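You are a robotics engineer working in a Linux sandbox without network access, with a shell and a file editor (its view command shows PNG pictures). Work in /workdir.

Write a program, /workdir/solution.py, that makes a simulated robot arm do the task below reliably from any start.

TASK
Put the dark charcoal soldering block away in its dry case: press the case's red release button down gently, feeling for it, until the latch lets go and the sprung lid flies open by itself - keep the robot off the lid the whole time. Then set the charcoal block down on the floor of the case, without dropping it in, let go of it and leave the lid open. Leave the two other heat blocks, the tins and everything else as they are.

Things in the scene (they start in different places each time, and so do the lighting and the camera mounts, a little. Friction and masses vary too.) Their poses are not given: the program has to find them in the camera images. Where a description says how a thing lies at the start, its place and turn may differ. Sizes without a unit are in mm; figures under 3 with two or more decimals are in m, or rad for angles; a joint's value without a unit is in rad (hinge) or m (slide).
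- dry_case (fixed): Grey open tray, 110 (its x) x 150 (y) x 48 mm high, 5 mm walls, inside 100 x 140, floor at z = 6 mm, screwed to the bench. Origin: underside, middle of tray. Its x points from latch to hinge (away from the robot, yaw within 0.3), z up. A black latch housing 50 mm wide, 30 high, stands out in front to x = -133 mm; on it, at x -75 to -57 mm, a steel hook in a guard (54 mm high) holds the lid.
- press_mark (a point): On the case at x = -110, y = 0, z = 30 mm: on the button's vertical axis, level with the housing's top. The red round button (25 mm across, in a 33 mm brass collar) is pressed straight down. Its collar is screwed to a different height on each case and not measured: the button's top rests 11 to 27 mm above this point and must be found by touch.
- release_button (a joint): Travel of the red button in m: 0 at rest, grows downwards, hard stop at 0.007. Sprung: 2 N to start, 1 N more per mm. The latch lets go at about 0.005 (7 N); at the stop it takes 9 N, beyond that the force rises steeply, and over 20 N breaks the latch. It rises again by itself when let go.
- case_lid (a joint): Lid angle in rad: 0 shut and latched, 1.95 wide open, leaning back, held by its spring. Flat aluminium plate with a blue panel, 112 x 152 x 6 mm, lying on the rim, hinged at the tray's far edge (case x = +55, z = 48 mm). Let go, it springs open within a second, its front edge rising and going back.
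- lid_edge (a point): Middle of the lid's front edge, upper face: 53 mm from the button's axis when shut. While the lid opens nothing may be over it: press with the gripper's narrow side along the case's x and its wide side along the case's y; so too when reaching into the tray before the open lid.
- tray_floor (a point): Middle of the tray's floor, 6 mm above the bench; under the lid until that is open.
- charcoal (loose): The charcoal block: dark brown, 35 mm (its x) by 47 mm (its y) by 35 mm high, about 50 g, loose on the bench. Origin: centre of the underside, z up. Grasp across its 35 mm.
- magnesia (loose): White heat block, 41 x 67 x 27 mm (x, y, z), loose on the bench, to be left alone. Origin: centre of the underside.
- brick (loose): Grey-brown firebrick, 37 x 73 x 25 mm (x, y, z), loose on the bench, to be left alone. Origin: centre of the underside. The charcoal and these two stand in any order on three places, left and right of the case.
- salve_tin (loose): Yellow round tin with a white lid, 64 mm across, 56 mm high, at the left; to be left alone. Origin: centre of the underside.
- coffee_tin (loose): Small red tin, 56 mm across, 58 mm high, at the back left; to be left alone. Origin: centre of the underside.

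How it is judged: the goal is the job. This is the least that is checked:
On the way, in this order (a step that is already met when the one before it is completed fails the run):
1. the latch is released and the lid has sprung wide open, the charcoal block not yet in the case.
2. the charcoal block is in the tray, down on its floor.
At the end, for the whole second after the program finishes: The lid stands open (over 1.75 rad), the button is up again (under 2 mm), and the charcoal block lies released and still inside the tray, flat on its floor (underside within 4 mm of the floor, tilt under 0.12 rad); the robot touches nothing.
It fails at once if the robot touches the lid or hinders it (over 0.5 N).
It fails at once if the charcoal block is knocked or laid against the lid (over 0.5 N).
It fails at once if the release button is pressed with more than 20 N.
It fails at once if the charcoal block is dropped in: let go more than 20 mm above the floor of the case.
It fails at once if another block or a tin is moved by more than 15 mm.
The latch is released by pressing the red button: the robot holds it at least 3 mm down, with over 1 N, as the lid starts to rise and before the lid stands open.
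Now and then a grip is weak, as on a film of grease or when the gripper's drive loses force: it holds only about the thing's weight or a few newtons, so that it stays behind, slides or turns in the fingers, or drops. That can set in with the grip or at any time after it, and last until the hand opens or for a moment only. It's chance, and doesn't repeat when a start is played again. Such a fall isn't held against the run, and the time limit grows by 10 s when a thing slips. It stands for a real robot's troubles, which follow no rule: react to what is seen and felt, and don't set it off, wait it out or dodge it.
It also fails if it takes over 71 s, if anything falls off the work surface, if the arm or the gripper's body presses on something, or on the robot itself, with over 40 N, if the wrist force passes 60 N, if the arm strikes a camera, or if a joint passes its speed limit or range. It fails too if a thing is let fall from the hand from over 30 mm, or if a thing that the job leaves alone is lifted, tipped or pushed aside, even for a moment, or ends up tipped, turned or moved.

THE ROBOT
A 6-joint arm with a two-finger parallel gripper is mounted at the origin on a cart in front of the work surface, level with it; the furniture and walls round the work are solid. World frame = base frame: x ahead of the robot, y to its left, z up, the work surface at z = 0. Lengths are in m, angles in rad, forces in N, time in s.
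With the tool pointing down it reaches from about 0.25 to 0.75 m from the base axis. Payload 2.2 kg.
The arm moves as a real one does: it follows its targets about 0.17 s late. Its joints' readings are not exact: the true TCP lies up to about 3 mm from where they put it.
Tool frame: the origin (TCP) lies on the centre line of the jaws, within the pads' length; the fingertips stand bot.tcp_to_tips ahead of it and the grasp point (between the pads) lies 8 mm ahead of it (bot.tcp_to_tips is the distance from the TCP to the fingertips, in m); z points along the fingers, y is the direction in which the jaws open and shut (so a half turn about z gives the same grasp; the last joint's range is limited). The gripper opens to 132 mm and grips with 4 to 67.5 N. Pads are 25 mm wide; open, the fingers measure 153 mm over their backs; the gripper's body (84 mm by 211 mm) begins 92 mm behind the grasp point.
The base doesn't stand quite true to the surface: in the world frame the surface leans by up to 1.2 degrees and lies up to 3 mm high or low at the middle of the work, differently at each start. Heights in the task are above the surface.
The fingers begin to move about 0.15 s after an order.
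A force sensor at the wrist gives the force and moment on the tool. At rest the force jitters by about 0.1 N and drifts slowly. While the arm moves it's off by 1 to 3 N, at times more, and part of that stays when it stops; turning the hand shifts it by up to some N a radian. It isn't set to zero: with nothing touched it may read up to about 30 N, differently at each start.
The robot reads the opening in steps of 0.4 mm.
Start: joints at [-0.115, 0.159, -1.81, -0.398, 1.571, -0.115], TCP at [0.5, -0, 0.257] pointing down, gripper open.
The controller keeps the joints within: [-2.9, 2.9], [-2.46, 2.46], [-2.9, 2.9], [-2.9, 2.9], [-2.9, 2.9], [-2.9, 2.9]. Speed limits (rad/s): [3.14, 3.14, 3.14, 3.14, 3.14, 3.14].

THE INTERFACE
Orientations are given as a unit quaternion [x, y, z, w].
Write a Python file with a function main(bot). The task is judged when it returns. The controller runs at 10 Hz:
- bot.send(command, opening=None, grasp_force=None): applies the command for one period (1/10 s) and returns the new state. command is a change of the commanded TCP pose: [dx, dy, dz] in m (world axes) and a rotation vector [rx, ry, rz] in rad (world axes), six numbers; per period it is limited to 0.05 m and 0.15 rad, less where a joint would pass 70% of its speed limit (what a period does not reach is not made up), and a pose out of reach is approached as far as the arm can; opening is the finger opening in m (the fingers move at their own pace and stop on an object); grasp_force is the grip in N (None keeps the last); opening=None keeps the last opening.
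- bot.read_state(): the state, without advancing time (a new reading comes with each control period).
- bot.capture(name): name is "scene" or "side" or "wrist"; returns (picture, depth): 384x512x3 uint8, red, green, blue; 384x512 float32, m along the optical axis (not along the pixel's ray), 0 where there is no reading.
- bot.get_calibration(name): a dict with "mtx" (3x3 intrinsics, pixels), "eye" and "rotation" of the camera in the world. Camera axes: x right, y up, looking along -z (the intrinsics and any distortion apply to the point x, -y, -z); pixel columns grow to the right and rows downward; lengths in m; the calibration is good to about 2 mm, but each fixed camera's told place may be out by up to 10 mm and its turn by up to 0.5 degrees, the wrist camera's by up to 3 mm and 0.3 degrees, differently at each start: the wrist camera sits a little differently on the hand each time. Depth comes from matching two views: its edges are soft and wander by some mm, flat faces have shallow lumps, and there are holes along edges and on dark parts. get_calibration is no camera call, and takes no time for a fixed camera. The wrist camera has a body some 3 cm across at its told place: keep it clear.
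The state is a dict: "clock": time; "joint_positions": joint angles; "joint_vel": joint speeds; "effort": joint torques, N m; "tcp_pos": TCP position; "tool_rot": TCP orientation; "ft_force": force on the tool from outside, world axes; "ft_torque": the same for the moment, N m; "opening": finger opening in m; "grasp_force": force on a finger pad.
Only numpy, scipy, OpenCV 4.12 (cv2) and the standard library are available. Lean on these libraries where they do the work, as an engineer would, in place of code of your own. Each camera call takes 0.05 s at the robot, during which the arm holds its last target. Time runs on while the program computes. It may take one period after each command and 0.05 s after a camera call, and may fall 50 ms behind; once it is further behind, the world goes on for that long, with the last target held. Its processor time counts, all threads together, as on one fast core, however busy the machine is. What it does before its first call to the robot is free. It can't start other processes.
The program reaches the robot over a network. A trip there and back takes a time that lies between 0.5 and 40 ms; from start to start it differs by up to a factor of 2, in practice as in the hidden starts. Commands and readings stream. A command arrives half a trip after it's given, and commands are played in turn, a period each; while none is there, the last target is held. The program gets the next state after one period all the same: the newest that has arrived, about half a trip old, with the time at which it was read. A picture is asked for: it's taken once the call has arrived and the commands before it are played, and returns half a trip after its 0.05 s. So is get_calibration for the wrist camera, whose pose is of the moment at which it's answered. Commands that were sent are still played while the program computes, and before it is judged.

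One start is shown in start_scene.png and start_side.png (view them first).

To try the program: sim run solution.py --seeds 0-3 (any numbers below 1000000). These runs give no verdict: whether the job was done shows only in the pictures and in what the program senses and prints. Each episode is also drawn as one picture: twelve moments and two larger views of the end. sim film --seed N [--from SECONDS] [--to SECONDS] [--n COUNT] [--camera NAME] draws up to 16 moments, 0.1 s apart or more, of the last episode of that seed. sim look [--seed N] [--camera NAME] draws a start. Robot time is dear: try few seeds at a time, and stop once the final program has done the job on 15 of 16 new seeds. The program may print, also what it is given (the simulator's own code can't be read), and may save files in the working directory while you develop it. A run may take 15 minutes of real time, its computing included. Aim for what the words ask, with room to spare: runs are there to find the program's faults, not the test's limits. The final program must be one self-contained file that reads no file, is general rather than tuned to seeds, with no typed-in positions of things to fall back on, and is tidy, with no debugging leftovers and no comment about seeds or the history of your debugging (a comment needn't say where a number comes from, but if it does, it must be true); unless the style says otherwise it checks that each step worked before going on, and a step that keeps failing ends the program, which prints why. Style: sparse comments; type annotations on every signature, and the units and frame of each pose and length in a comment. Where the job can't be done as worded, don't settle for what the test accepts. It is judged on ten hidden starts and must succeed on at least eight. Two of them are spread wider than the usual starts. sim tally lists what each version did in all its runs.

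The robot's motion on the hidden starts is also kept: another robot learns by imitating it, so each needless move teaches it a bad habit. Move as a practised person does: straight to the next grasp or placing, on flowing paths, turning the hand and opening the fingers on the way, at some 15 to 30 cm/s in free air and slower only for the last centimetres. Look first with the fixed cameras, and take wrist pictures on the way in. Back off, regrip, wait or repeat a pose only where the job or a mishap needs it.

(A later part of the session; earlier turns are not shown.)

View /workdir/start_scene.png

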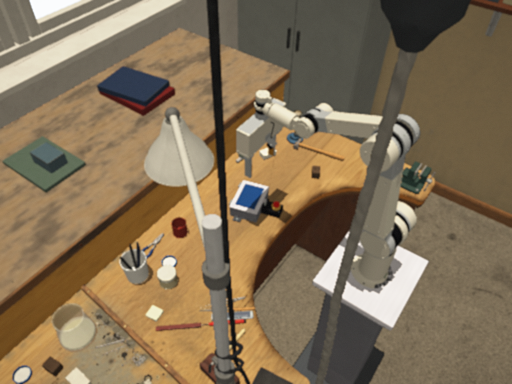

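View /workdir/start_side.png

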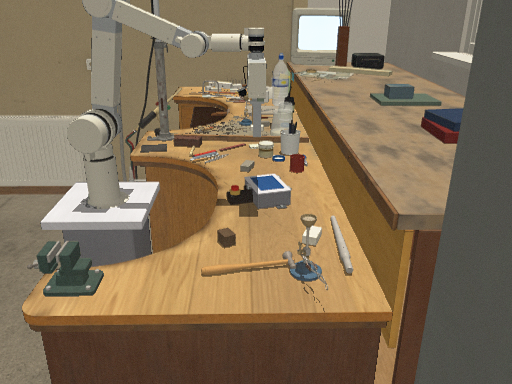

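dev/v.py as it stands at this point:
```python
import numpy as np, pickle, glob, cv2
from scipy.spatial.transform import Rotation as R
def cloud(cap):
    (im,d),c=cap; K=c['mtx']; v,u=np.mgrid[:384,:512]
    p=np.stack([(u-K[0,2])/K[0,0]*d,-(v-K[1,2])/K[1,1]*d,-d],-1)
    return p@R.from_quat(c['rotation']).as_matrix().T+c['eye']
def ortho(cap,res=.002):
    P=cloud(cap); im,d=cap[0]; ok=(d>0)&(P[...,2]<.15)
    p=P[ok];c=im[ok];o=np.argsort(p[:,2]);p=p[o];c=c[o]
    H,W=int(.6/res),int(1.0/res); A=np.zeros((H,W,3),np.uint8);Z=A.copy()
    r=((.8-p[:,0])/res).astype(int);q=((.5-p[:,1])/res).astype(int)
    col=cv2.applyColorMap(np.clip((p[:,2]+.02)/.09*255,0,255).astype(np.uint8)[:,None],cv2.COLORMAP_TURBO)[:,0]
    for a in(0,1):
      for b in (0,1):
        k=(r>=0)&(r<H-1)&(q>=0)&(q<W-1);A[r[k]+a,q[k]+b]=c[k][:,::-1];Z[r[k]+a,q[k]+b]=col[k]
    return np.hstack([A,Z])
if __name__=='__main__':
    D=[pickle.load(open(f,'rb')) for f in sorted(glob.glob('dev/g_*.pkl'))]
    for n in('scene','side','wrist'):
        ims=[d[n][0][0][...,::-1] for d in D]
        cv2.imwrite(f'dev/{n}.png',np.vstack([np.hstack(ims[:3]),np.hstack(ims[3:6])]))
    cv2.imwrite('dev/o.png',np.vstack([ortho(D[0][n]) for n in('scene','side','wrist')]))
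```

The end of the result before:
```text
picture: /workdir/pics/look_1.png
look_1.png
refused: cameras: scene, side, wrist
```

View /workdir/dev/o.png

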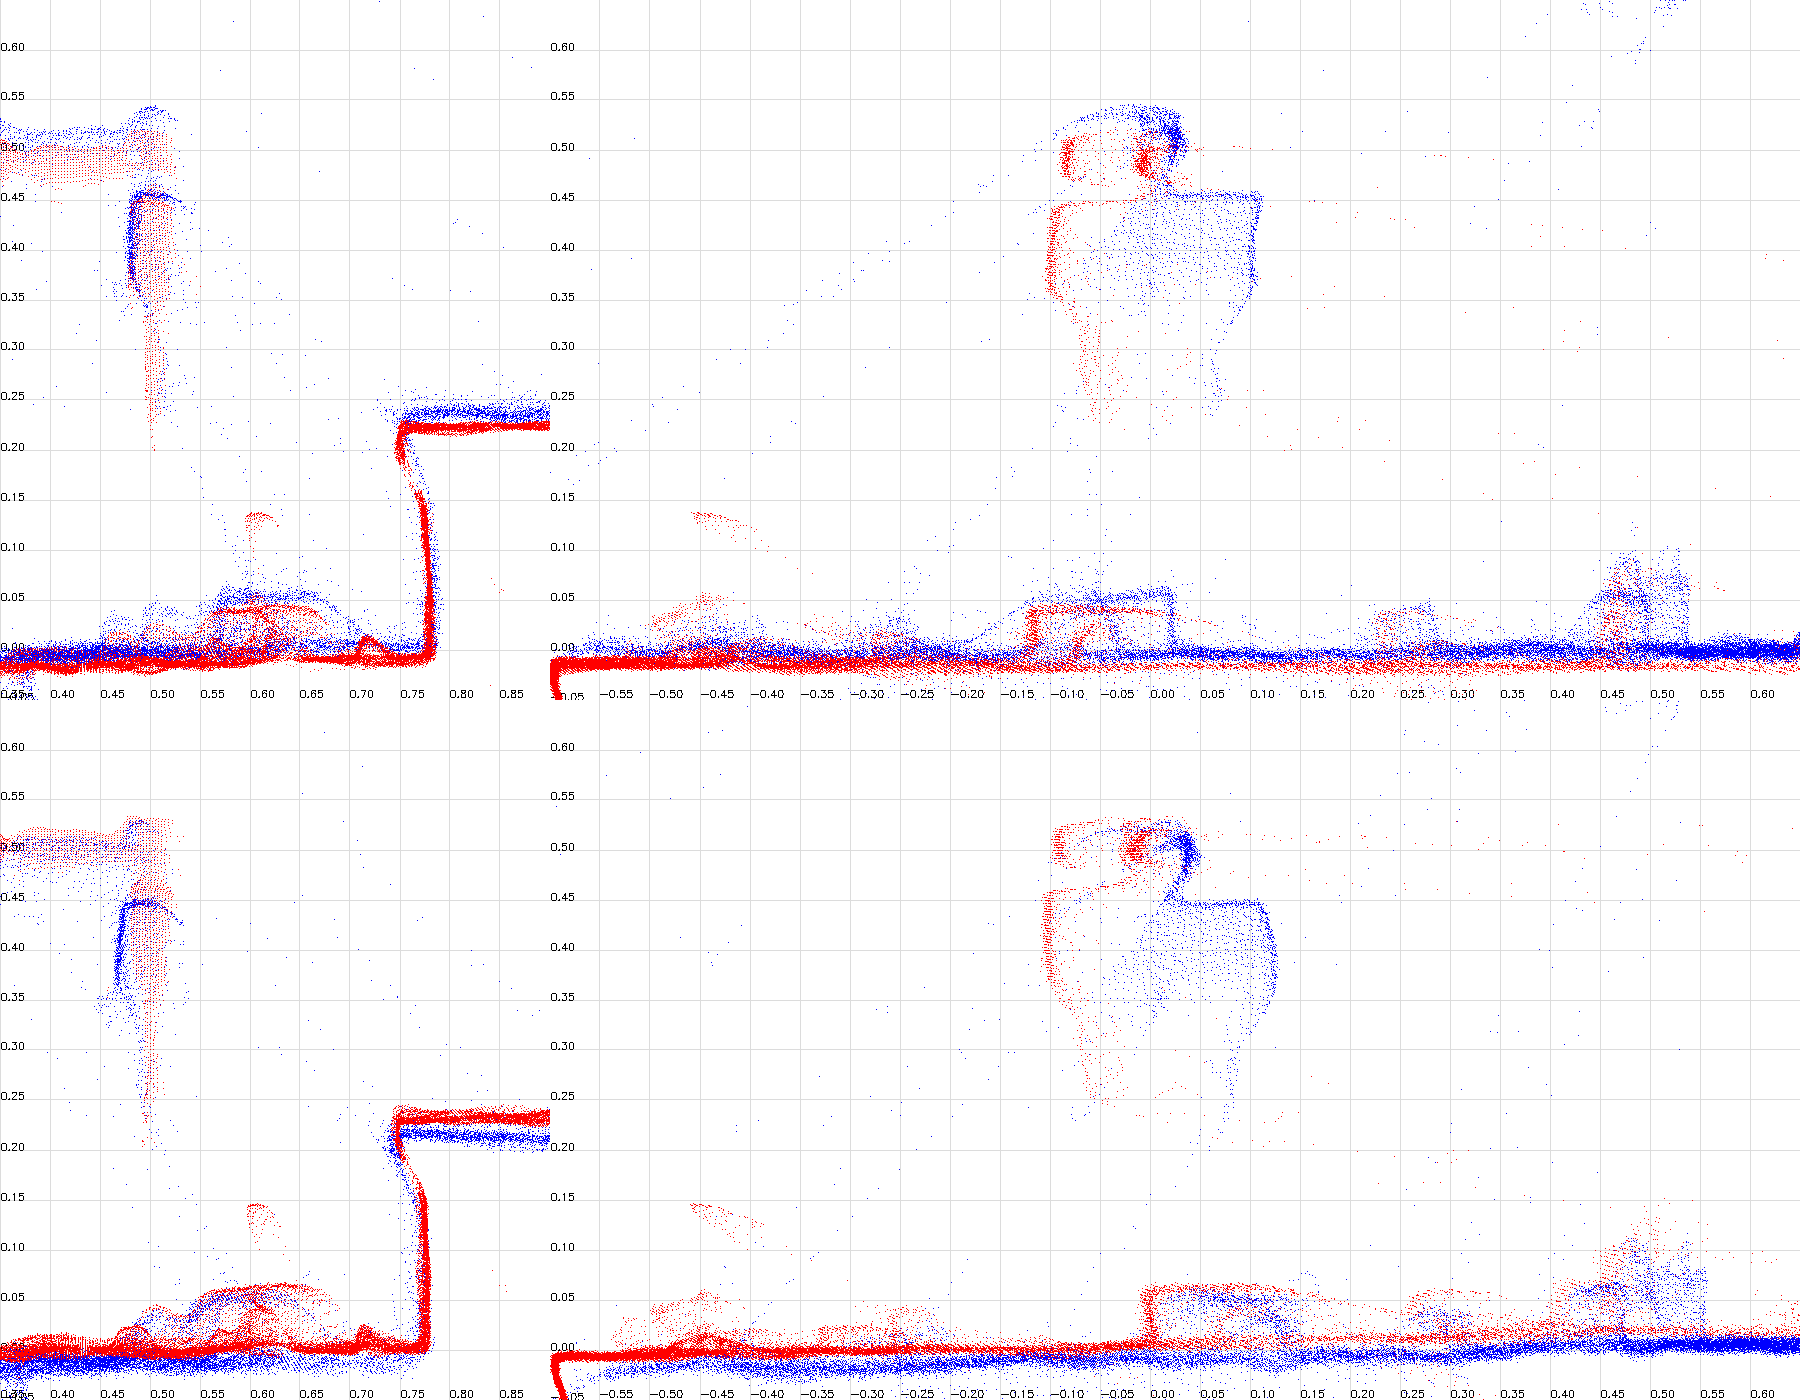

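```bash
cd /workdir; cat > dev/v4.py <<'E'
from v import *
D=[pickle.load(open(f,'rb')) for f in sorted(glob.glob('dev/g_*.pkl'))]
def plane(P,ok):
    p=P[ok&(abs(P[...,2])<.04)&(P[...,0]>.38)&(P[...,0]<.72)&(abs(P[...,1])<.4)]
    A=np.c_[p[:,:2],np.ones(len(p))];k=np.ones(len(p),bool)
    for t in(.02,.01,.006,.004,.003):
        c=np.linalg.lstsq(A[k],p[k,2],rcond=None)[0];k=abs(A@c-p[:,2])<t
    return c
rows=[]
for i,d in enumerate(D):
    cap=d['wrist'];P=cloud(cap);im,dep=cap[0];ok=dep>0;c=plane(P,ok);h=P[...,2]-P[...,:2]@c[:2]-c[2]
    f=im.astype(float)+1;bench=np.median(f[ok&(abs(h)<.003)],0)
    blue=(f[...,2]>1.35*f[...,0])&ok&(h>.04)&(h<.07)
    rc=cv2.minAreaRect((P[blue][:,:2]*1000).astype(np.float32))
    red=(f[...,0]>2.5*f[...,1])&ok&(h>.03)&(h<.07)&(np.hypot(P[...,0]*1000-rc[0][0],P[...,1]*1000-rc[0][1])<130)
    print(i,c.round(4),bench,np.round(rc[0]),np.round(rc[1]),round(rc[2],1),'lid h',np.median(h[blue]).round(4),'btn',P[red].mean(0).round(4),np.percentile(h[red],[10,50,90]).round(4),red.sum())
    m=ok&(h>.018)&(h<.042)&(np.hypot(P[...,0]*1000-rc[0][0],P[...,1]*1000-rc[0][1])>140)
    n,L,st,_=cv2.connectedComponentsWithStats(cv2.erode(m.astype(np.uint8),np.ones((5,5))))
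    for j in range(1,n):
        if st[j,4]>150: k=L==j;r=np.median(f[k],0)/bench;print('      ',P[k].mean(0).round(3),np.median(h[k]).round(4),st[j,4],r.round(2),'g/r %.2f b/g %.2f'%(r[1]/r[0],r[2]/r[1]))
for name,sl in(('side',np.s_[130:290,200:360]),('scene',np.s_[120:280,170:330])):
  rows=[]
  for d in D[:24:2]:
    cap=d[name];P=cloud(cap);im,dep=cap[0];ok=dep>0;c=plane(P,ok);h=P[...,2]-P[...,:2]@c[:2]-c[2]
    f=im.astype(float)+1;bench=np.median(f[ok&(abs(h)<.003)&(P[...,0]>.38)&(P[...,0]<.72)&(abs(P[...,1])<.4)],0);r=f/bench
    cm=lambda a,lo,hi:cv2.applyColorMap(np.clip((a-lo)/(hi-lo)*255,0,255).astype(np.uint8),cv2.COLORMAP_TURBO)
    rows.append(np.vstack([x[sl] for x in (im[...,::-1],cm(np.where(ok,h,-1),-.01,.05),cm(r[...,1]/r[...,0],.7,1.3),cm(r[...,2]/r[...,1],.7,1.7),cm(r[...,1],0,1.2))]))
  cv2.imwrite(f'dev/{name}.png',np.hstack(rows))
cv2.imwrite('dev/o.png',np.vstack([cv2.imread('dev/side.png'),cv2.imread('dev/scene.png')]))
E
python3 dev/v4.py
```

View /workdir/dev/o.png

```text
0 [ 0.0242  0.0115 -0.0131] [139. 111.  74.] [598. -46.] [111. 118.] 2.9 lid h 0.0551 btn [ 0.5082 -0.05    0.0452] [0.0433 0.048  0.0493] 384
       [0.666 0.239 0.036] 0.03 291 [0.35 0.16 0.19] g/r 0.46 b/g 1.17
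       [ 0.626 -0.263  0.023] 0.0245 1307 [0.9  1.04 1.35] g/r 1.15 b/g 1.30
       [0.467 0.279 0.028] 0.0265 935 [1.32 1.58 2.14] g/r 1.19 b/g 1.35
       [ 0.466 -0.253  0.029] 0.0346 800 [0.61 0.59 0.68] g/r 0.97 b/g 1.14
1 [ 0.0095  0.0151 -0.0023] [137. 107.  71.] [599.  79.] [117. 107.] 75.8 lid h 0.0545 btn [0.5095 0.0997 0.0468] [0.0405 0.0433 0.0444] 352
       [ 0.605 -0.234  0.034] 0.0343 1083 [0.59 0.58 0.66] g/r 0.98 b/g 1.14
       [ 0.482 -0.286  0.022] 0.0243 1111 [0.5  0.57 0.75] g/r 1.15 b/g 1.31
2 [-0.012   0.0036  0.0077] [138. 106.  68.] [611. 153.] [ 79. 118.] 15.4 lid h 0.0548 btn [0.5066 0.123  0.0551] [0.0499 0.0536 0.0549] 405
       [ 0.618 -0.236  0.024] 0.0243 1474 [0.91 1.05 1.35] g/r 1.15 b/g 1.29
       [0.465 0.274 0.029] 0.0263 1074 [1.32 1.59 2.18] g/r 1.21 b/g 1.37
3 [0.0043 0.0186 0.0028] [133. 106.  72.] [523.  -9.] [117. 114.] 73.5 lid h 0.0549 btn [0.4374 0.0165 0.0548] [0.0469 0.0505 0.0517] 345
       [0.617 0.249 0.041] 0.0307 310 [0.4  0.19 0.22] g/r 0.47 b/g 1.18
       [ 0.616 -0.282  0.026] 0.0261 399 [1.29 1.55 2.08] g/r 1.20 b/g 1.35
       [ 0.456 -0.238  0.025] 0.0244 1115 [0.91 1.06 1.38] g/r 1.16 b/g 1.30
4 [ 0.0058  0.0203 -0.0025] [159. 124.  81.] [633. -55.] [118. 103.] 82.5 lid h 0.0548 btn [ 0.5385 -0.0417  0.0466] [0.0451 0.0472 0.0484] 335
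       [0.654 0.231 0.036] 0.0303 272 [0.28 0.12 0.14] g/r 0.43 b/g 1.12
       [ 0.617 -0.265  0.022] 0.0265 1397 [1.06 1.4  2.11] g/r 1.32 b/g 1.51
       [ 0.541 -0.182  0.031] 0.0345 621 [0.64 0.62 0.69] g/r 0.98 b/g 1.11
       [0.483 0.27  0.03 ] 0.0242 910 [0.92 1.06 1.38] g/r 1.16 b/g 1.30
5 [-0.0078  0.0008  0.0066] [144. 113.  75.] [534.  29.] [118.  79.] 75.8 lid h 0.0548 btn [0.4302 0.0553 0.056 ] [0.0507 0.0531 0.0544] 327
       [ 0.616 -0.164  0.036] 0.0345 1063 [0.63 0.61 0.68] g/r 0.97 b/g 1.11
       [ 0.503 -0.295  0.029] 0.0263 418 [1.08 1.4  2.13] g/r 1.30 b/g 1.53
6 [-0.0023 -0.0006  0.0038] [156. 119.  75.] [551. 113.] [105. 118.] 9.9 lid h 0.0547 btn [0.4576 0.0959 0.0496] [0.0449 0.0475 0.0485] 353
       [ 0.624 -0.26   0.027] 0.0244 1319 [0.9  1.03 1.36] g/r 1.15 b/g 1.32
       [0.445 0.281 0.029] 0.0264 729 [1.05 1.42 2.15] g/r 1.35 b/g 1.51
       [ 0.417 -0.306  0.036] 0.034 370 [0.6  0.58 0.65] g/r 0.96 b/g 1.13
7 [-0.0103  0.0084  0.0125] [139. 111.  74.] [553.  92.] [117. 100.] 85.8 lid h 0.0547 btn [0.4569 0.0988 0.0583] [0.0449 0.0506 0.0524] 363
       [ 0.588 -0.245  0.039] 0.0345 993 [0.59 0.58 0.65] g/r 0.98 b/g 1.12
       [ 0.498 -0.28   0.029] 0.0244 1070 [0.91 1.05 1.39] g/r 1.16 b/g 1.32
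       [0.477 0.263 0.036] 0.0262 1302 [1.12 1.42 2.18] g/r 1.27 b/g 1.53
8 [-0.0046 -0.0045  0.0035] [137. 108.  71.] [593.  61.] [ 79. 117.] 9.5 lid h 0.0548 btn [0.4859 0.0422 0.055 ] [0.0514 0.0543 0.0556] 326
       [0.629 0.234 0.03 ] 0.0304 264 [0.39 0.28 0.25] g/r 0.72 b/g 0.91
       [ 0.563 -0.285  0.029] 0.0264 613 [1.17 1.5  2.17] g/r 1.28 b/g 1.45
       [ 0.48  -0.278  0.027] 0.0245 1292 [0.92 1.06 1.39] g/r 1.15 b/g 1.32
9 [ 0.012   0.0186 -0.0019] [149. 118.  79.] [572.  79.] [118. 112.] 80.7 lid h 0.0548 btn [0.4826 0.0932 0.046 ] [0.0381 0.0407 0.042 ] 372
       [0.668 0.237 0.04 ] 0.0293 189 [0.28 0.12 0.14] g/r 0.42 b/g 1.17
       [ 0.629 -0.274  0.025] 0.0244 739 [0.89 1.03 1.35] g/r 1.15 b/g 1.32
       [ 0.468 -0.198  0.034] 0.0346 649 [0.62 0.6  0.68] g/r 0.97 b/g 1.14
       [0.444 0.274 0.035] 0.0264 996 [1.19 1.51 2.14] g/r 1.27 b/g 1.42
10 [ 0.0122 -0.0074 -0.0098] [129.  99.  66.] [538.  71.] [118. 112.] 73.7 lid h 0.055 btn [0.4515 0.0958 0.0348] [0.0344 0.0411 0.0428] 386
       [ 0.45  -0.307  0.022] 0.0244 444 [0.88 1.03 1.36] g/r 1.17 b/g 1.32
11 [-0.0076  0.0133  0.0059] [136. 105.  68.] [627. -97.] [118. 110.] 78.7 lid h 0.0548 btn [ 0.5366 -0.076   0.0517] [0.0488 0.0515 0.0527] 362
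       [0.651 0.255 0.035] 0.0312 400 [0.45 0.21 0.24] g/r 0.47 b/g 1.12
       [ 0.646 -0.262  0.022] 0.0243 1159 [0.9  1.05 1.35] g/r 1.16 b/g 1.29
       [0.421 0.275 0.033] 0.0265 1026 [1.32 1.6  2.16] g/r 1.21 b/g 1.35
       [ 0.411 -0.239  0.033] 0.0342 800 [0.61 0.6  0.68] g/r 0.98 b/g 1.13
12 [ 0.0183 -0.0037 -0.007 ] [142. 114.  77.] [639.  14.] [118.  80.] 78.9 lid h 0.0552 btn [0.532  0.0346 0.0537] [0.0489 0.0516 0.0528] 364
       [ 0.638 -0.268  0.032] 0.0264 895 [1.2  1.51 2.13] g/r 1.26 b/g 1.41
       [ 0.514 -0.184  0.038] 0.0346 781 [0.62 0.61 0.69] g/r 0.98 b/g 1.14
       [0.473 0.293 0.024] 0.0239 202 [0.87 1.   1.32] g/r 1.15 b/g 1.32
13 [-0.0036  0.0065  0.0048] [139. 111.  75.] [531.  81.] [117.  79.] 81.7 lid h 0.0549 btn [0.4246 0.0962 0.0534] [0.0465 0.0502 0.0513] 348
       [0.668 0.243 0.035] 0.0307 310 [0.41 0.2  0.21] g/r 0.48 b/g 1.08
       [ 0.629 -0.183  0.035] 0.0343 1288 [0.62 0.6  0.68] g/r 0.98 b/g 1.13
       [ 0.517 -0.254  0.026] 0.0244 1374 [0.92 1.06 1.39] g/r 1.15 b/g 1.30
       [0.485 0.266 0.031] 0.0262 1207 [1.32 1.57 2.13] g/r 1.19 b/g 1.36
14 [ 0.0157 -0.0018 -0.0066] [145. 113.  76.] [556.  63.] [ 79. 117.] 12.5 lid h 0.0549 btn [0.4511 0.0397 0.0529] [0.0504 0.053  0.054 ] 330
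       [0.634 0.223 0.034] 0.0311 300 [0.46 0.24 0.26] g/r 0.52 b/g 1.10
       [ 0.634 -0.273  0.028] 0.0246 487 [0.89 1.02 1.3 ] g/r 1.14 b/g 1.28
       [ 0.574 -0.227  0.037] 0.0345 1077 [0.65 0.64 0.7 ] g/r 0.98 b/g 1.09
       [0.477 0.272 0.027] 0.0265 1016 [1.31 1.57 2.11] g/r 1.20 b/g 1.34
15 [ 0.0044  0.021  -0.0036] [145. 115.  76.] [569. 165.] [118.  80.] 74.3 lid h 0.0551 btn [0.4642 0.1937 0.0541] [0.0481 0.0522 0.0536] 366
       [ 0.648 -0.234  0.019] 0.0244 1619 [0.91 1.05 1.38] g/r 1.16 b/g 1.31
       [0.484 0.288 0.03 ] 0.0257 181 [1.07 1.36 2.09] g/r 1.27 b/g 1.54
       [ 0.428 -0.241  0.027] 0.0346 855 [0.62 0.6  0.67] g/r 0.97 b/g 1.12
16 [ 0.0012 -0.0064  0.0029] [144. 113.  75.] [602. -90.] [119.  80.] 84.8 lid h 0.0551 btn [ 0.4942 -0.0786  0.0588] [0.053  0.055  0.0561] 349
       [ 0.638 -0.262  0.032] 0.0263 1082 [1.1  1.42 2.11] g/r 1.29 b/g 1.48
       [ 0.506 -0.289  0.038] 0.0341 543 [0.61 0.59 0.64] g/r 0.97 b/g 1.08
       [0.506 0.283 0.026] 0.0246 326 [0.9  1.04 1.36] g/r 1.17 b/g 1.30
17 [0.0106 0.0169 0.0002] [137. 105.  66.] [596. -89.] [117. 112.] 85.2 lid h 0.0547 btn [ 0.5054 -0.0797  0.0513] [0.0453 0.0475 0.0488] 359
       [ 0.622 -0.261  0.027] 0.0243 1382 [0.91 1.05 1.37] g/r 1.16 b/g 1.31
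       [ 0.465 -0.3    0.026] 0.0264 692 [1.23 1.6  2.2 ] g/r 1.30 b/g 1.37
       [0.447 0.227 0.043] 0.0344 869 [0.61 0.59 0.67] g/r 0.97 b/g 1.13
18 [ 0.0228  0.0068 -0.0041] [148. 116.  77.] [572.  28.] [116. 109.] 75.7 lid h 0.0546 btn [0.4838 0.0509 0.0573] [0.0476 0.0506 0.0517] 357
       [ 0.636 -0.242  0.033] 0.0242 1613 [0.91 1.04 1.34] g/r 1.15 b/g 1.28
       [0.615 0.231 0.042] 0.0311 277 [0.36 0.17 0.19] g/r 0.48 b/g 1.13
       [ 0.429 -0.299  0.037] 0.0343 648 [0.61 0.59 0.66] g/r 0.96 b/g 1.13
19 [ 0.0206  0.0139 -0.0114] [148. 117.  78.] [601.  97.] [119. 106.] 74.6 lid h 0.0552 btn [0.51   0.1213 0.0536] [0.0505 0.0535 0.0547] 381
       [ 0.585 -0.265  0.022] 0.0246 1399 [0.91 1.05 1.38] g/r 1.15 b/g 1.32
       [ 0.456 -0.268  0.021] 0.0267 1233 [1.27 1.58 2.15] g/r 1.24 b/g 1.36
20 [ 0.0146 -0.0071 -0.0049] [129. 102.  68.] [599.  64.] [ 79. 117.] 0.9 lid h 0.0549 btn [0.4916 0.0618 0.0439] [0.0397 0.0425 0.0436] 342
       [0.67  0.234 0.033] 0.0292 241 [0.4  0.22 0.26] g/r 0.54 b/g 1.23
       [ 0.587 -0.283  0.032] 0.0263 428 [1.32 1.57 2.12] g/r 1.19 b/g 1.35
       [ 0.515 -0.294  0.029] 0.0243 485 [0.91 1.06 1.38] g/r 1.16 b/g 1.31
21 [-0.0115 -0.0084  0.0105] [142. 112.  75.] [581.  52.] [117. 107.] 75.8 lid h 0.0547 btn [0.4896 0.0744 0.0511] [0.0449 0.0472 0.0484] 358
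       [0.655 0.261 0.028] 0.0267 252 [0.33 0.14 0.16] g/r 0.43 b/g 1.12
       [0.638 0.218 0.03 ] 0.029 195 [0.36 0.16 0.19] g/r 0.45 b/g 1.16
       [ 0.625 -0.266  0.032] 0.0263 1081 [1.21 1.54 2.15] g/r 1.28 b/g 1.39
       [ 0.518 -0.269  0.031] 0.0244 1298 [0.92 1.06 1.4 ] g/r 1.15 b/g 1.32
       [0.48  0.258 0.036] 0.0342 981 [0.6  0.58 0.65] g/r 0.97 b/g 1.13
22 [ 0.0101 -0.0088  0.0012] [138. 105.  67.] [573. -19.] [117. 109.] 76.5 lid h 0.0549 btn [0.4824 0.0022 0.049 ] [0.0391 0.0438 0.0452] 350
       [0.663 0.228 0.037] 0.0314 315 [0.38 0.18 0.21] g/r 0.47 b/g 1.15
       [ 0.599 -0.26   0.036] 0.0264 1375 [1.33 1.61 2.19] g/r 1.21 b/g 1.36
       [ 0.492 -0.289  0.033] 0.0242 688 [0.92 1.08 1.4 ] g/r 1.17 b/g 1.30
23 [-0.0005 -0.0031 -0.0002] [149. 116.  76.] [575.  -0.] [114. 118.] 5.4 lid h 0.0548 btn [ 0.4869 -0.0086  0.0523] [0.0511 0.0541 0.0553] 346
       [ 0.585 -0.278  0.025] 0.0245 762 [0.91 1.05 1.38] g/r 1.16 b/g 1.31
       [0.544 0.272 0.032] 0.0341 586 [0.6  0.59 0.66] g/r 0.97 b/g 1.12
       [ 0.464 -0.29   0.027] 0.0263 1078 [1.1  1.45 2.17] g/r 1.32 b/g 1.50
```

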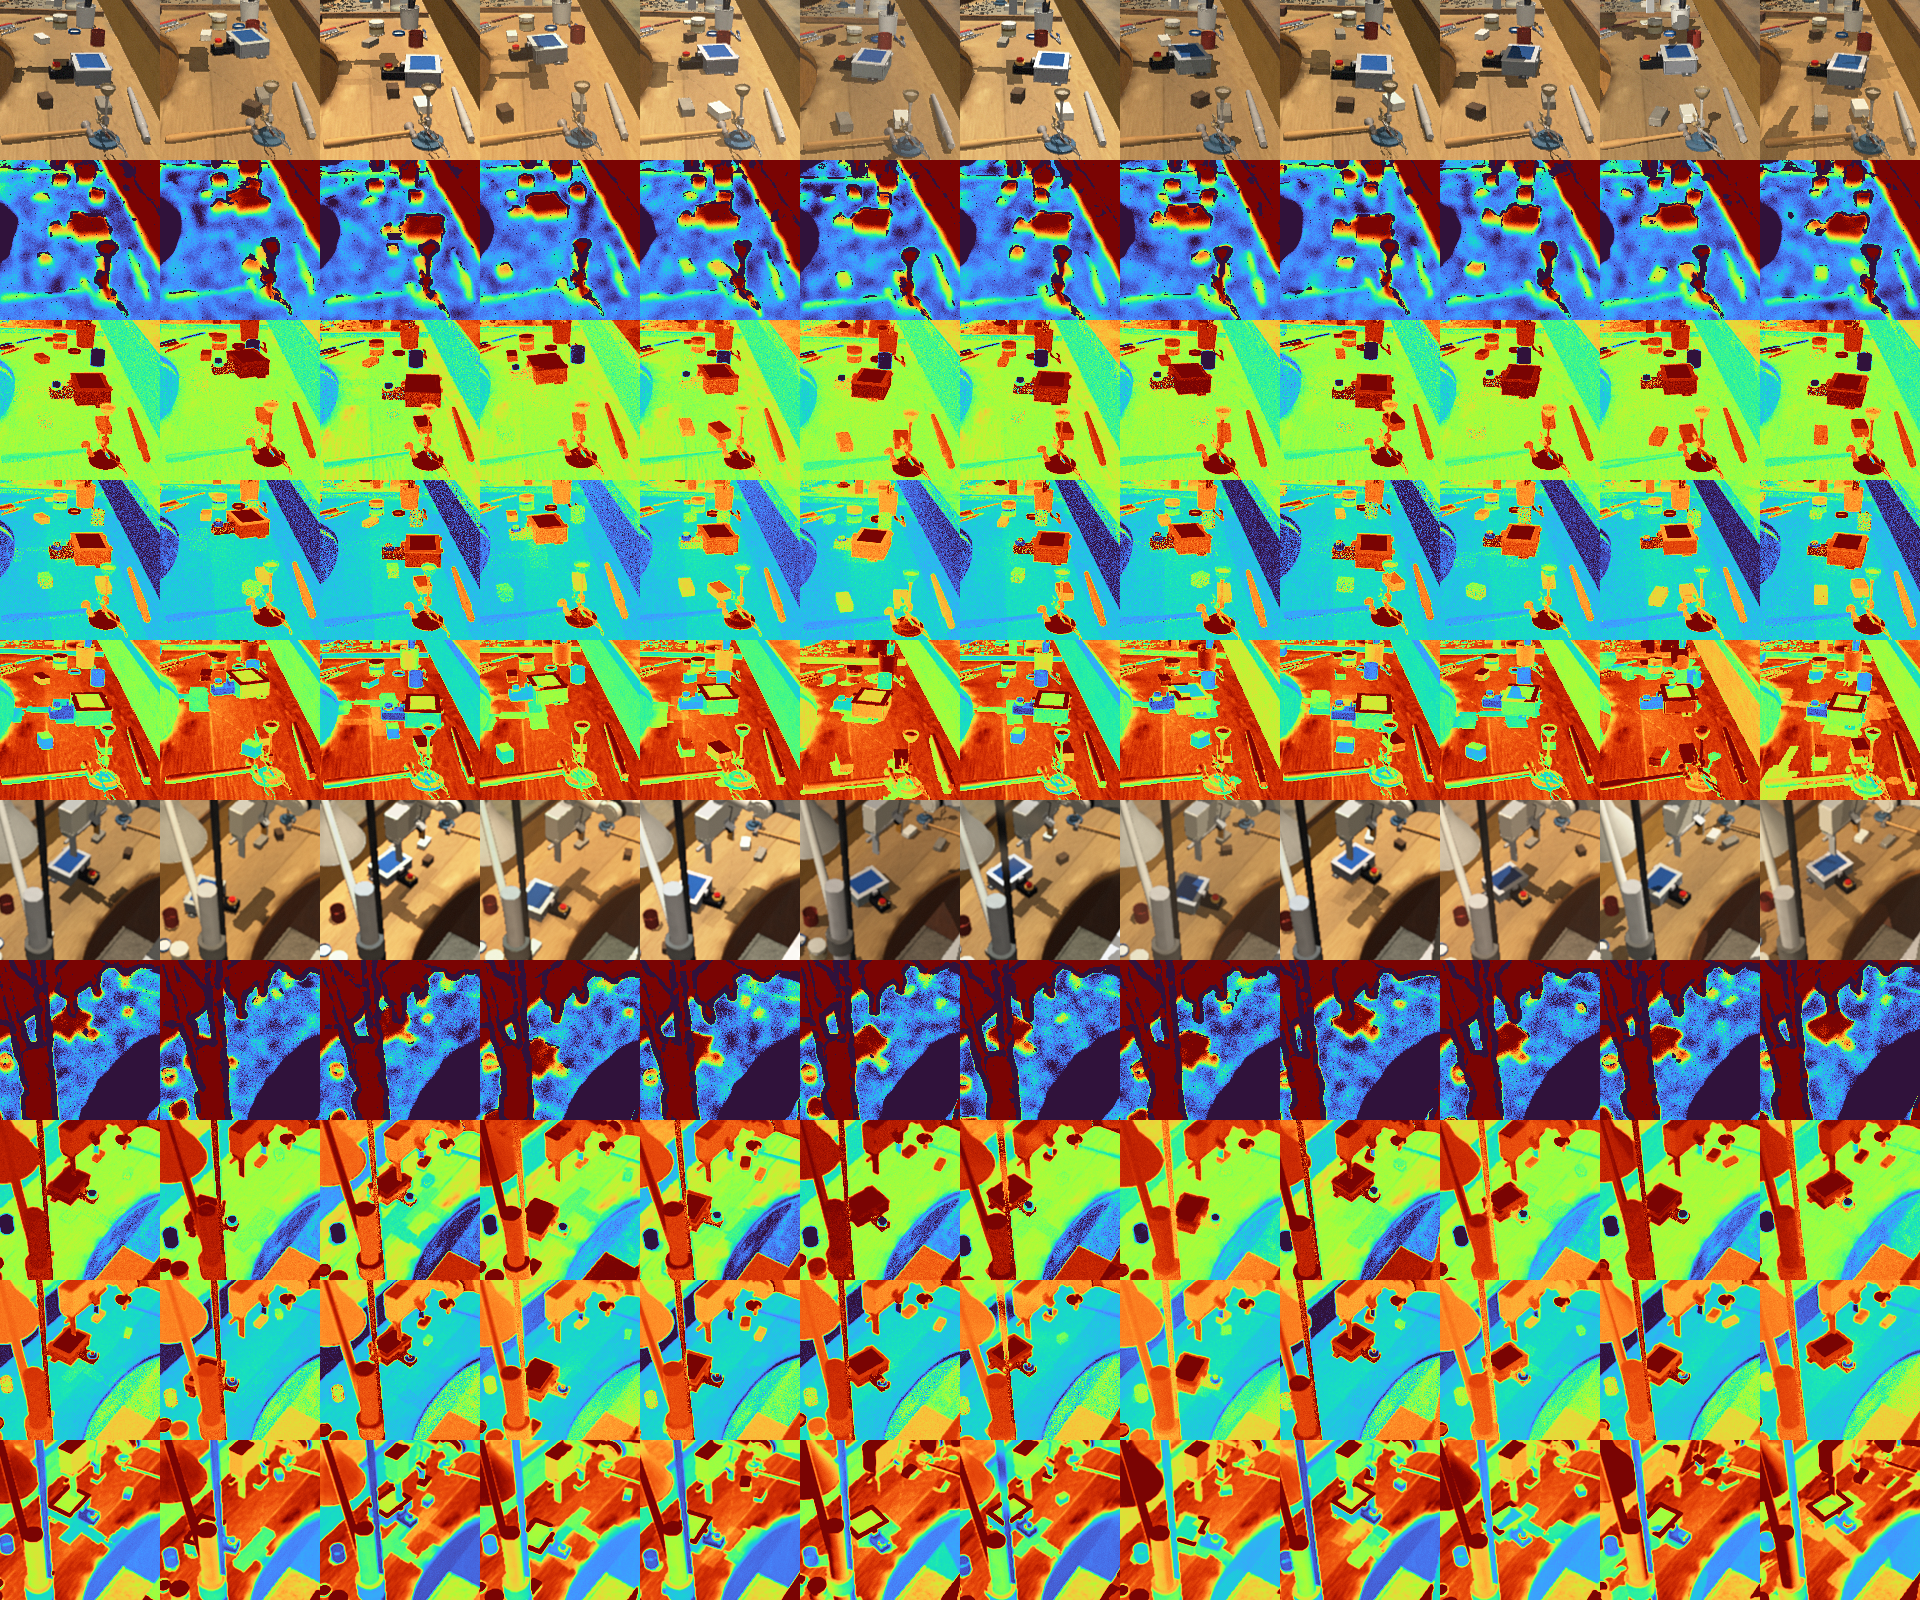

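```bash
cd /workdir; cat > dev/probe.py <<'E'
import numpy as np, pickle, time, cv2
from scipy.spatial.transform import Rotation as R
def cloud(cap):
    (im,d),c=cap; K=c['mtx']; v,u=np.mgrid[:384,:512]
    p=np.stack([(u-K[0,2])/K[0,0]*d,-(v-K[1,2])/K[1,1]*d,-d],-1)
    return p@R.from_quat(c['rotation']).as_matrix().T+c['eye']
def main(bot):
    cap=(bot.capture('wrist'),bot.get_calibration('wrist'));P=cloud(cap);f=cap[0][0]+1.
    ok=(cap[0][1]>0)&(P[...,2]<.08)&(P[...,2]>.025)
    b=np.median(P[ok&(f[...,2]>1.5*f[...,0])],0)
    red=ok&(f[...,0]>2.5*f[...,1])&(np.linalg.norm(P-b,axis=2)<.14)
    btn=P[red].mean(0);btn[2]=np.percentile(P[red][:,2],80);print(btn)
    cmd=bot.read_state()['tcp_pos'].copy();pics=[]
    def step(p,o=0.):
        nonlocal cmd
        s=bot.send(np.r_[p-cmd,0,0,0],opening=o,grasp_force=20);cmd=p.copy()
        print('%.3f cmd %.1f tcp %s F %s op %.1f gf %.1f'%(s['clock'],(cmd[2]-.019-btn[2])*1e3,((s['tcp_pos']-btn-[0,0,.019])*1e3).round(2),s['ft_force'].round(2),s['opening']*1e3,s['grasp_force']));return s
    def pic():
        c=bot.capture('wrist');s=bot.read_state();k=bot.get_calibration('wrist');s2=bot.read_state()
        Q=cloud((c,k));m=(c[1]>0)&(c[0][...,2]>1.5*c[0][...,0])
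        print('  pic',s['clock'],s2['clock'],'eye->tips',round((k['eye'][2]-.1793-.019-btn[2])*1e3,2),'panel dz',((np.median(Q[m][:,2])-b[2])*1e3).round(2) if m.any() else None);pics.append((c,k))
    a=cmd.copy();g=btn+[0,0,.019+.008]
    for i in range(1,15):
        t=i/14;s_=t*t*(3-2*t);p=a+(g-a)*s_;t=min(1,t*1.5);p[:2]=(a+(g-a)*t*t*(3-2*t))[:2];s=step(p)
        if i in(7,10):pic()
    for i in range(5): s=step(cmd-[0,0,.0007])
    f0=s['ft_force'][2]
    for i in range(25):
        s=step(cmd-[0,0,.0007])
        if s['ft_force'][2]-f0>6.8:break
    for i in range(8): step(cmd);pic()
    for i in range(6): step(cmd+[0,0,.01],.07)
    for i in range(8): step(cmd,.07)
    pic()
    pickle.dump(pics,open('/workdir/dev/probe.pkl','wb'))
E
sim run dev/probe.py --seeds 0; python3 -c "
import pickle,cv2,numpy as np
p=pickle.load(open('dev/probe.pkl','rb'))
r=[np.vstack([c[0][...,::-1],cv2.applyColorMap(np.clip(c[1]*700,0,255).astype('u1'),cv2.COLORMAP_TURBO)]) for c,k in p]
cv2.imwrite('dev/o.png',cv2.resize(np.vstack([np.hstack(r[:5]),np.hstack(r[5:9]+r[-1:])]),None,fx=.75,fy=.75))"
```

View /workdir/dev/o.png

```text
seed 0: ran (7.97 s)
  peaks (forces smoothed over 0.04 s; joint_speed as a share of its limit): {'wrist_N': 9.34, 'joint_speed': 0.23}
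  printed:
    [0.43745961 0.01644522 0.05622012]
    0.175 cmd 178.9 tcp [ 62.08 -16.4  181.38] F [  5.91  11.56 -19.17] op 132.5 gf 0.0
    0.275 cmd 171.8 tcp [ 61.92 -16.38 181.03] F [  6.39  11.14 -18.77] op 129.0 gf 0.0
    0.375 cmd 160.9 tcp [ 59.06 -16.05 177.14] F [  5.43  12.4  -16.97] op 106.3 gf 0.0
    0.475 cmd 147.0 tcp [ 52.96 -15.35 168.86] F [  6.74  10.94 -19.03] op 78.4 gf 0.0
    0.575 cmd 130.8 tcp [ 45.28 -13.71 157.59] F [  4.66  12.57 -19.9 ] op 50.1 gf 0.0
    0.675 cmd 113.1 tcp [ 36.31 -11.35 143.48] F [  4.11  11.99 -18.07] op 21.9 gf 0.0
    0.775 cmd 94.7 tcp [ 26.89  -8.83 128.55] F [  4.22  11.77 -18.13] op 3.2 gf 0.0
      pic 0.8417 0.8583 eye->tips 116.89 panel dz -9.64
    0.958 cmd 76.2 tcp [ 12.72  -5.13 103.68] F [  4.3   10.72 -19.58] op 0.4 gf 0.0
    1.058 cmd 58.5 tcp [ 9.87 -4.05 93.01] F [  5.77  12.4  -18.3 ] op 0.4 gf 0.0
    1.158 cmd 42.4 tcp [ 5.62 -2.91 77.01] F [  6.15  11.83 -19.27] op 0.4 gf 0.0
      pic 1.225 1.2417 eye->tips 63.71 panel dz -11.29
    1.342 cmd 28.5 tcp [ 1.21 -2.   51.02] F [  5.01  12.07 -20.96] op 0.4 gf 0.0
    1.442 cmd 17.6 tcp [ 2.19 -2.02 42.44] F [  5.93  10.47 -19.02] op 0.4 gf 0.0
    1.542 cmd 10.5 tcp [ 2.01 -1.99 31.41] F [  5.52  12.51 -19.39] op 0.4 gf 0.0
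    1.642 cmd 8.0 tcp [ 1.52 -1.94 21.73] F [  6.32  11.53 -18.15] op 0.4 gf 0.0
    1.742 cmd 7.3 tcp [ 1.28 -1.91 15.37] F [  5.93  11.26 -19.22] op 0.4 gf 0.0
    1.842 cmd 6.6 tcp [ 1.06 -1.26 11.6 ] F [  5.99  11.52 -19.5 ] op 0.4 gf 0.0
    1.942 cmd 5.9 tcp [ 0.95 -0.71  9.59] F [  6.48  11.54 -19.47] op 0.4 gf 0.0
    2.042 cmd 5.2 tcp [ 0.82 -0.35  8.26] F [  6.15  11.58 -19.36] op 0.4 gf 0.0
    2.142 cmd 4.5 tcp [ 0.69 -0.15  7.17] F [  5.74  11.91 -19.13] op 0.4 gf 0.0
    2.242 cmd 3.8 tcp [ 0.59 -0.06  6.23] F [  5.84  11.35 -19.11] op 0.4 gf 0.0
    2.342 cmd 3.1 tcp [ 0.53 -0.04  5.39] F [  5.99  11.83 -19.21] op 0.4 gf 0.0
    2.442 cmd 2.4 tcp [ 0.5  -0.03  4.61] F [  5.73  11.85 -19.49] op 0.4 gf 0.0
    2.542 cmd 1.7 tcp [ 0.48 -0.03  3.87] F [  5.34  11.41 -19.27] op 0.4 gf 0.0
    2.642 cmd 1.0 tcp [ 0.47 -0.03  3.14] F [  5.84  11.6  -19.48] op 0.4 gf 0.0
    2.742 cmd 0.3 tcp [ 0.46 -0.03  2.43] F [  5.99  11.72 -19.7 ] op 0.4 gf 0.0
    2.842 cmd -0.4 tcp [ 0.46 -0.03  1.73] F [  5.98  11.44 -19.21] op 0.4 gf 0.0
    2.942 cmd -1.1 tcp [ 0.45 -0.03  1.02] F [  6.29  11.74 -19.28] op 0.4 gf 0.0
    3.042 cmd -1.8 tcp [ 0.45 -0.03  0.32] F [  5.75  11.53 -19.  ] op 0.4 gf 0.0
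    3.142 cmd -2.5 tcp [ 0.45 -0.03 -0.38] F [  6.05  11.57 -19.16] op 0.4 gf 0.0
    3.242 cmd -3.2 tcp [ 0.45 -0.03 -1.08] F [  5.93  11.46 -19.15] op 0.4 gf 0.0
    3.342 cmd -3.9 tcp [ 0.51 -0.02 -1.67] F [  3.25  11.55 -14.72] op 0.4 gf 2.2
    3.442 cmd -4.6 tcp [ 0.51 -0.02 -2.27] F [  2.95  11.97 -14.03] op 0.4 gf 2.5
    3.542 cmd -5.3 tcp [ 0.51 -0.01 -2.97] F [  2.66  11.99 -13.84] op 0.4 gf 2.8
    3.642 cmd -6.0 tcp [ 0.52 -0.   -3.66] F [  1.92  12.1  -13.21] op 0.4 gf 3.2
    3.742 cmd -6.7 tcp [ 0.52  0.   -4.32] F [  1.59  12.12 -12.19] op 0.4 gf 3.5
    3.842 cmd -6.7 tcp [ 0.52  0.01 -4.97] F [  1.49  12.49 -11.46] op 0.4 gf 3.8
      pic 3.9 3.9167 eye->tips -5.11 panel dz -0.4
    4.017 cmd -6.7 tcp [ 0.53  0.01 -5.47] F [  1.06  12.74 -11.37] op 0.4 gf 3.9
      pic 4.0833 4.1 eye->tips -5.33 panel dz -0.15
    4.200 cmd -6.7 tcp [ 0.53  0.02 -5.52] F [  1.12  12.72 -11.04] op 0.4 gf 4.0
      pic 4.2667 4.275 eye->tips -5.34 panel dz -0.12
    4.375 cmd -6.7 tcp [ 0.53  0.01 -5.53] F [  1.3   12.66 -11.05] op 0.4 gf 4.0
      pic 4.4417 4.4583 eye->tips -5.34 panel dz -0.11
    4.558 cmd -6.7 tcp [ 0.53  0.02 -5.53] F [  1.33  12.83 -11.16] op 0.4 gf 4.0
      pic 4.625 4.6417 eye->tips -5.34 panel dz -0.11
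    4.742 cmd -6.7 tcp [ 0.53  0.02 -5.53] F [  1.03  12.69 -11.1 ] op 0.4 gf 4.0
      pic 4.8083 4.825 eye->tips -5.34 panel dz -0.12
    4.925 cmd -6.7 tcp [ 0.53  0.02 -5.53] F [  1.08  12.55 -11.21] op 0.4 gf 4.0
      pic 4.9917 5.0083 eye->tips -5.34 panel dz -0.11
    5.108 cmd -6.7 tcp [ 0.53  0.02 -5.53] F [  1.08  12.54 -10.87] op 0.4 gf 4.0
      pic 5.1667 5.1833 eye->tips -5.34 panel dz -0.12
    5.283 cmd 3.3 tcp [ 0.53  0.01 -5.53] F [  1.31  12.7  -11.18] op 0.4 gf 4.0
    5.383 cmd 13.3 tcp [-1.11  0.05 -4.4 ] F [  7.11  10.28 -18.43] op 3.6 gf 0.7
    5.483 cmd 23.3 tcp [-4.15  0.4   1.27] F [  5.1   10.77 -19.55] op 26.7 gf 0.0
    5.583 cmd 33.3 tcp [-3.46  0.34 11.08] F [  5.39  11.56 -18.47] op 54.1 gf 0.0
    5.683 cmd 43.3 tcp [-3.12  0.31 21.02] F [  6.71  12.36 -18.05] op 68.1 gf 0.0
    5.783 cmd 53.3 tcp [-3.01  0.3  30.9 ] F [  6.22  10.12 -18.51] op 69.7 gf 0.0
    5.883 cmd 53.3 tcp [-2.71  0.27 40.68] F [  5.92  10.5  -17.64] op 70.0 gf 0.0
    5.983 cmd 53.3 tcp [-1.85  0.19 47.45] F [  6.36  11.67 -18.23] op 70.0 gf 0.0
    6.083 cmd 53.3 tcp [-1.15  0.12 50.62] F [  5.97  12.03 -19.29] op 70.0 gf 0.0
    6.183 cmd 53.3 tcp [-0.68  0.08 52.05] F [  5.66  11.52 -18.86] op 70.0 gf 0.0
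    6.283 cmd 53.3 tcp [-2.900e-01  4.000e-02  5.289e+01] F [  5.24  11.51 -19.37] op 70.0 gf 0.0
    6.383 cmd 53.3 tcp [0.000e+00 2.000e-02 5.343e+01] F [  5.83  11.54 -19.4 ] op 70.0 gf 0.0
    6.483 cmd 53.3 tcp [ 0.18 -0.   53.76] F [  5.64  11.56 -19.31] op 70.0 gf 0.0
    6.583 cmd 53.3 tcp [ 3.000e-01 -1.000e-02  5.396e+01] F [  5.86  11.5  -19.18] op 70.0 gf 0.0
      pic 6.65 6.6667 eye->tips 54.17 panel dz 0.04
seed 0 drawn, picture: /workdir/pics/film_25_0.png
1 run
```

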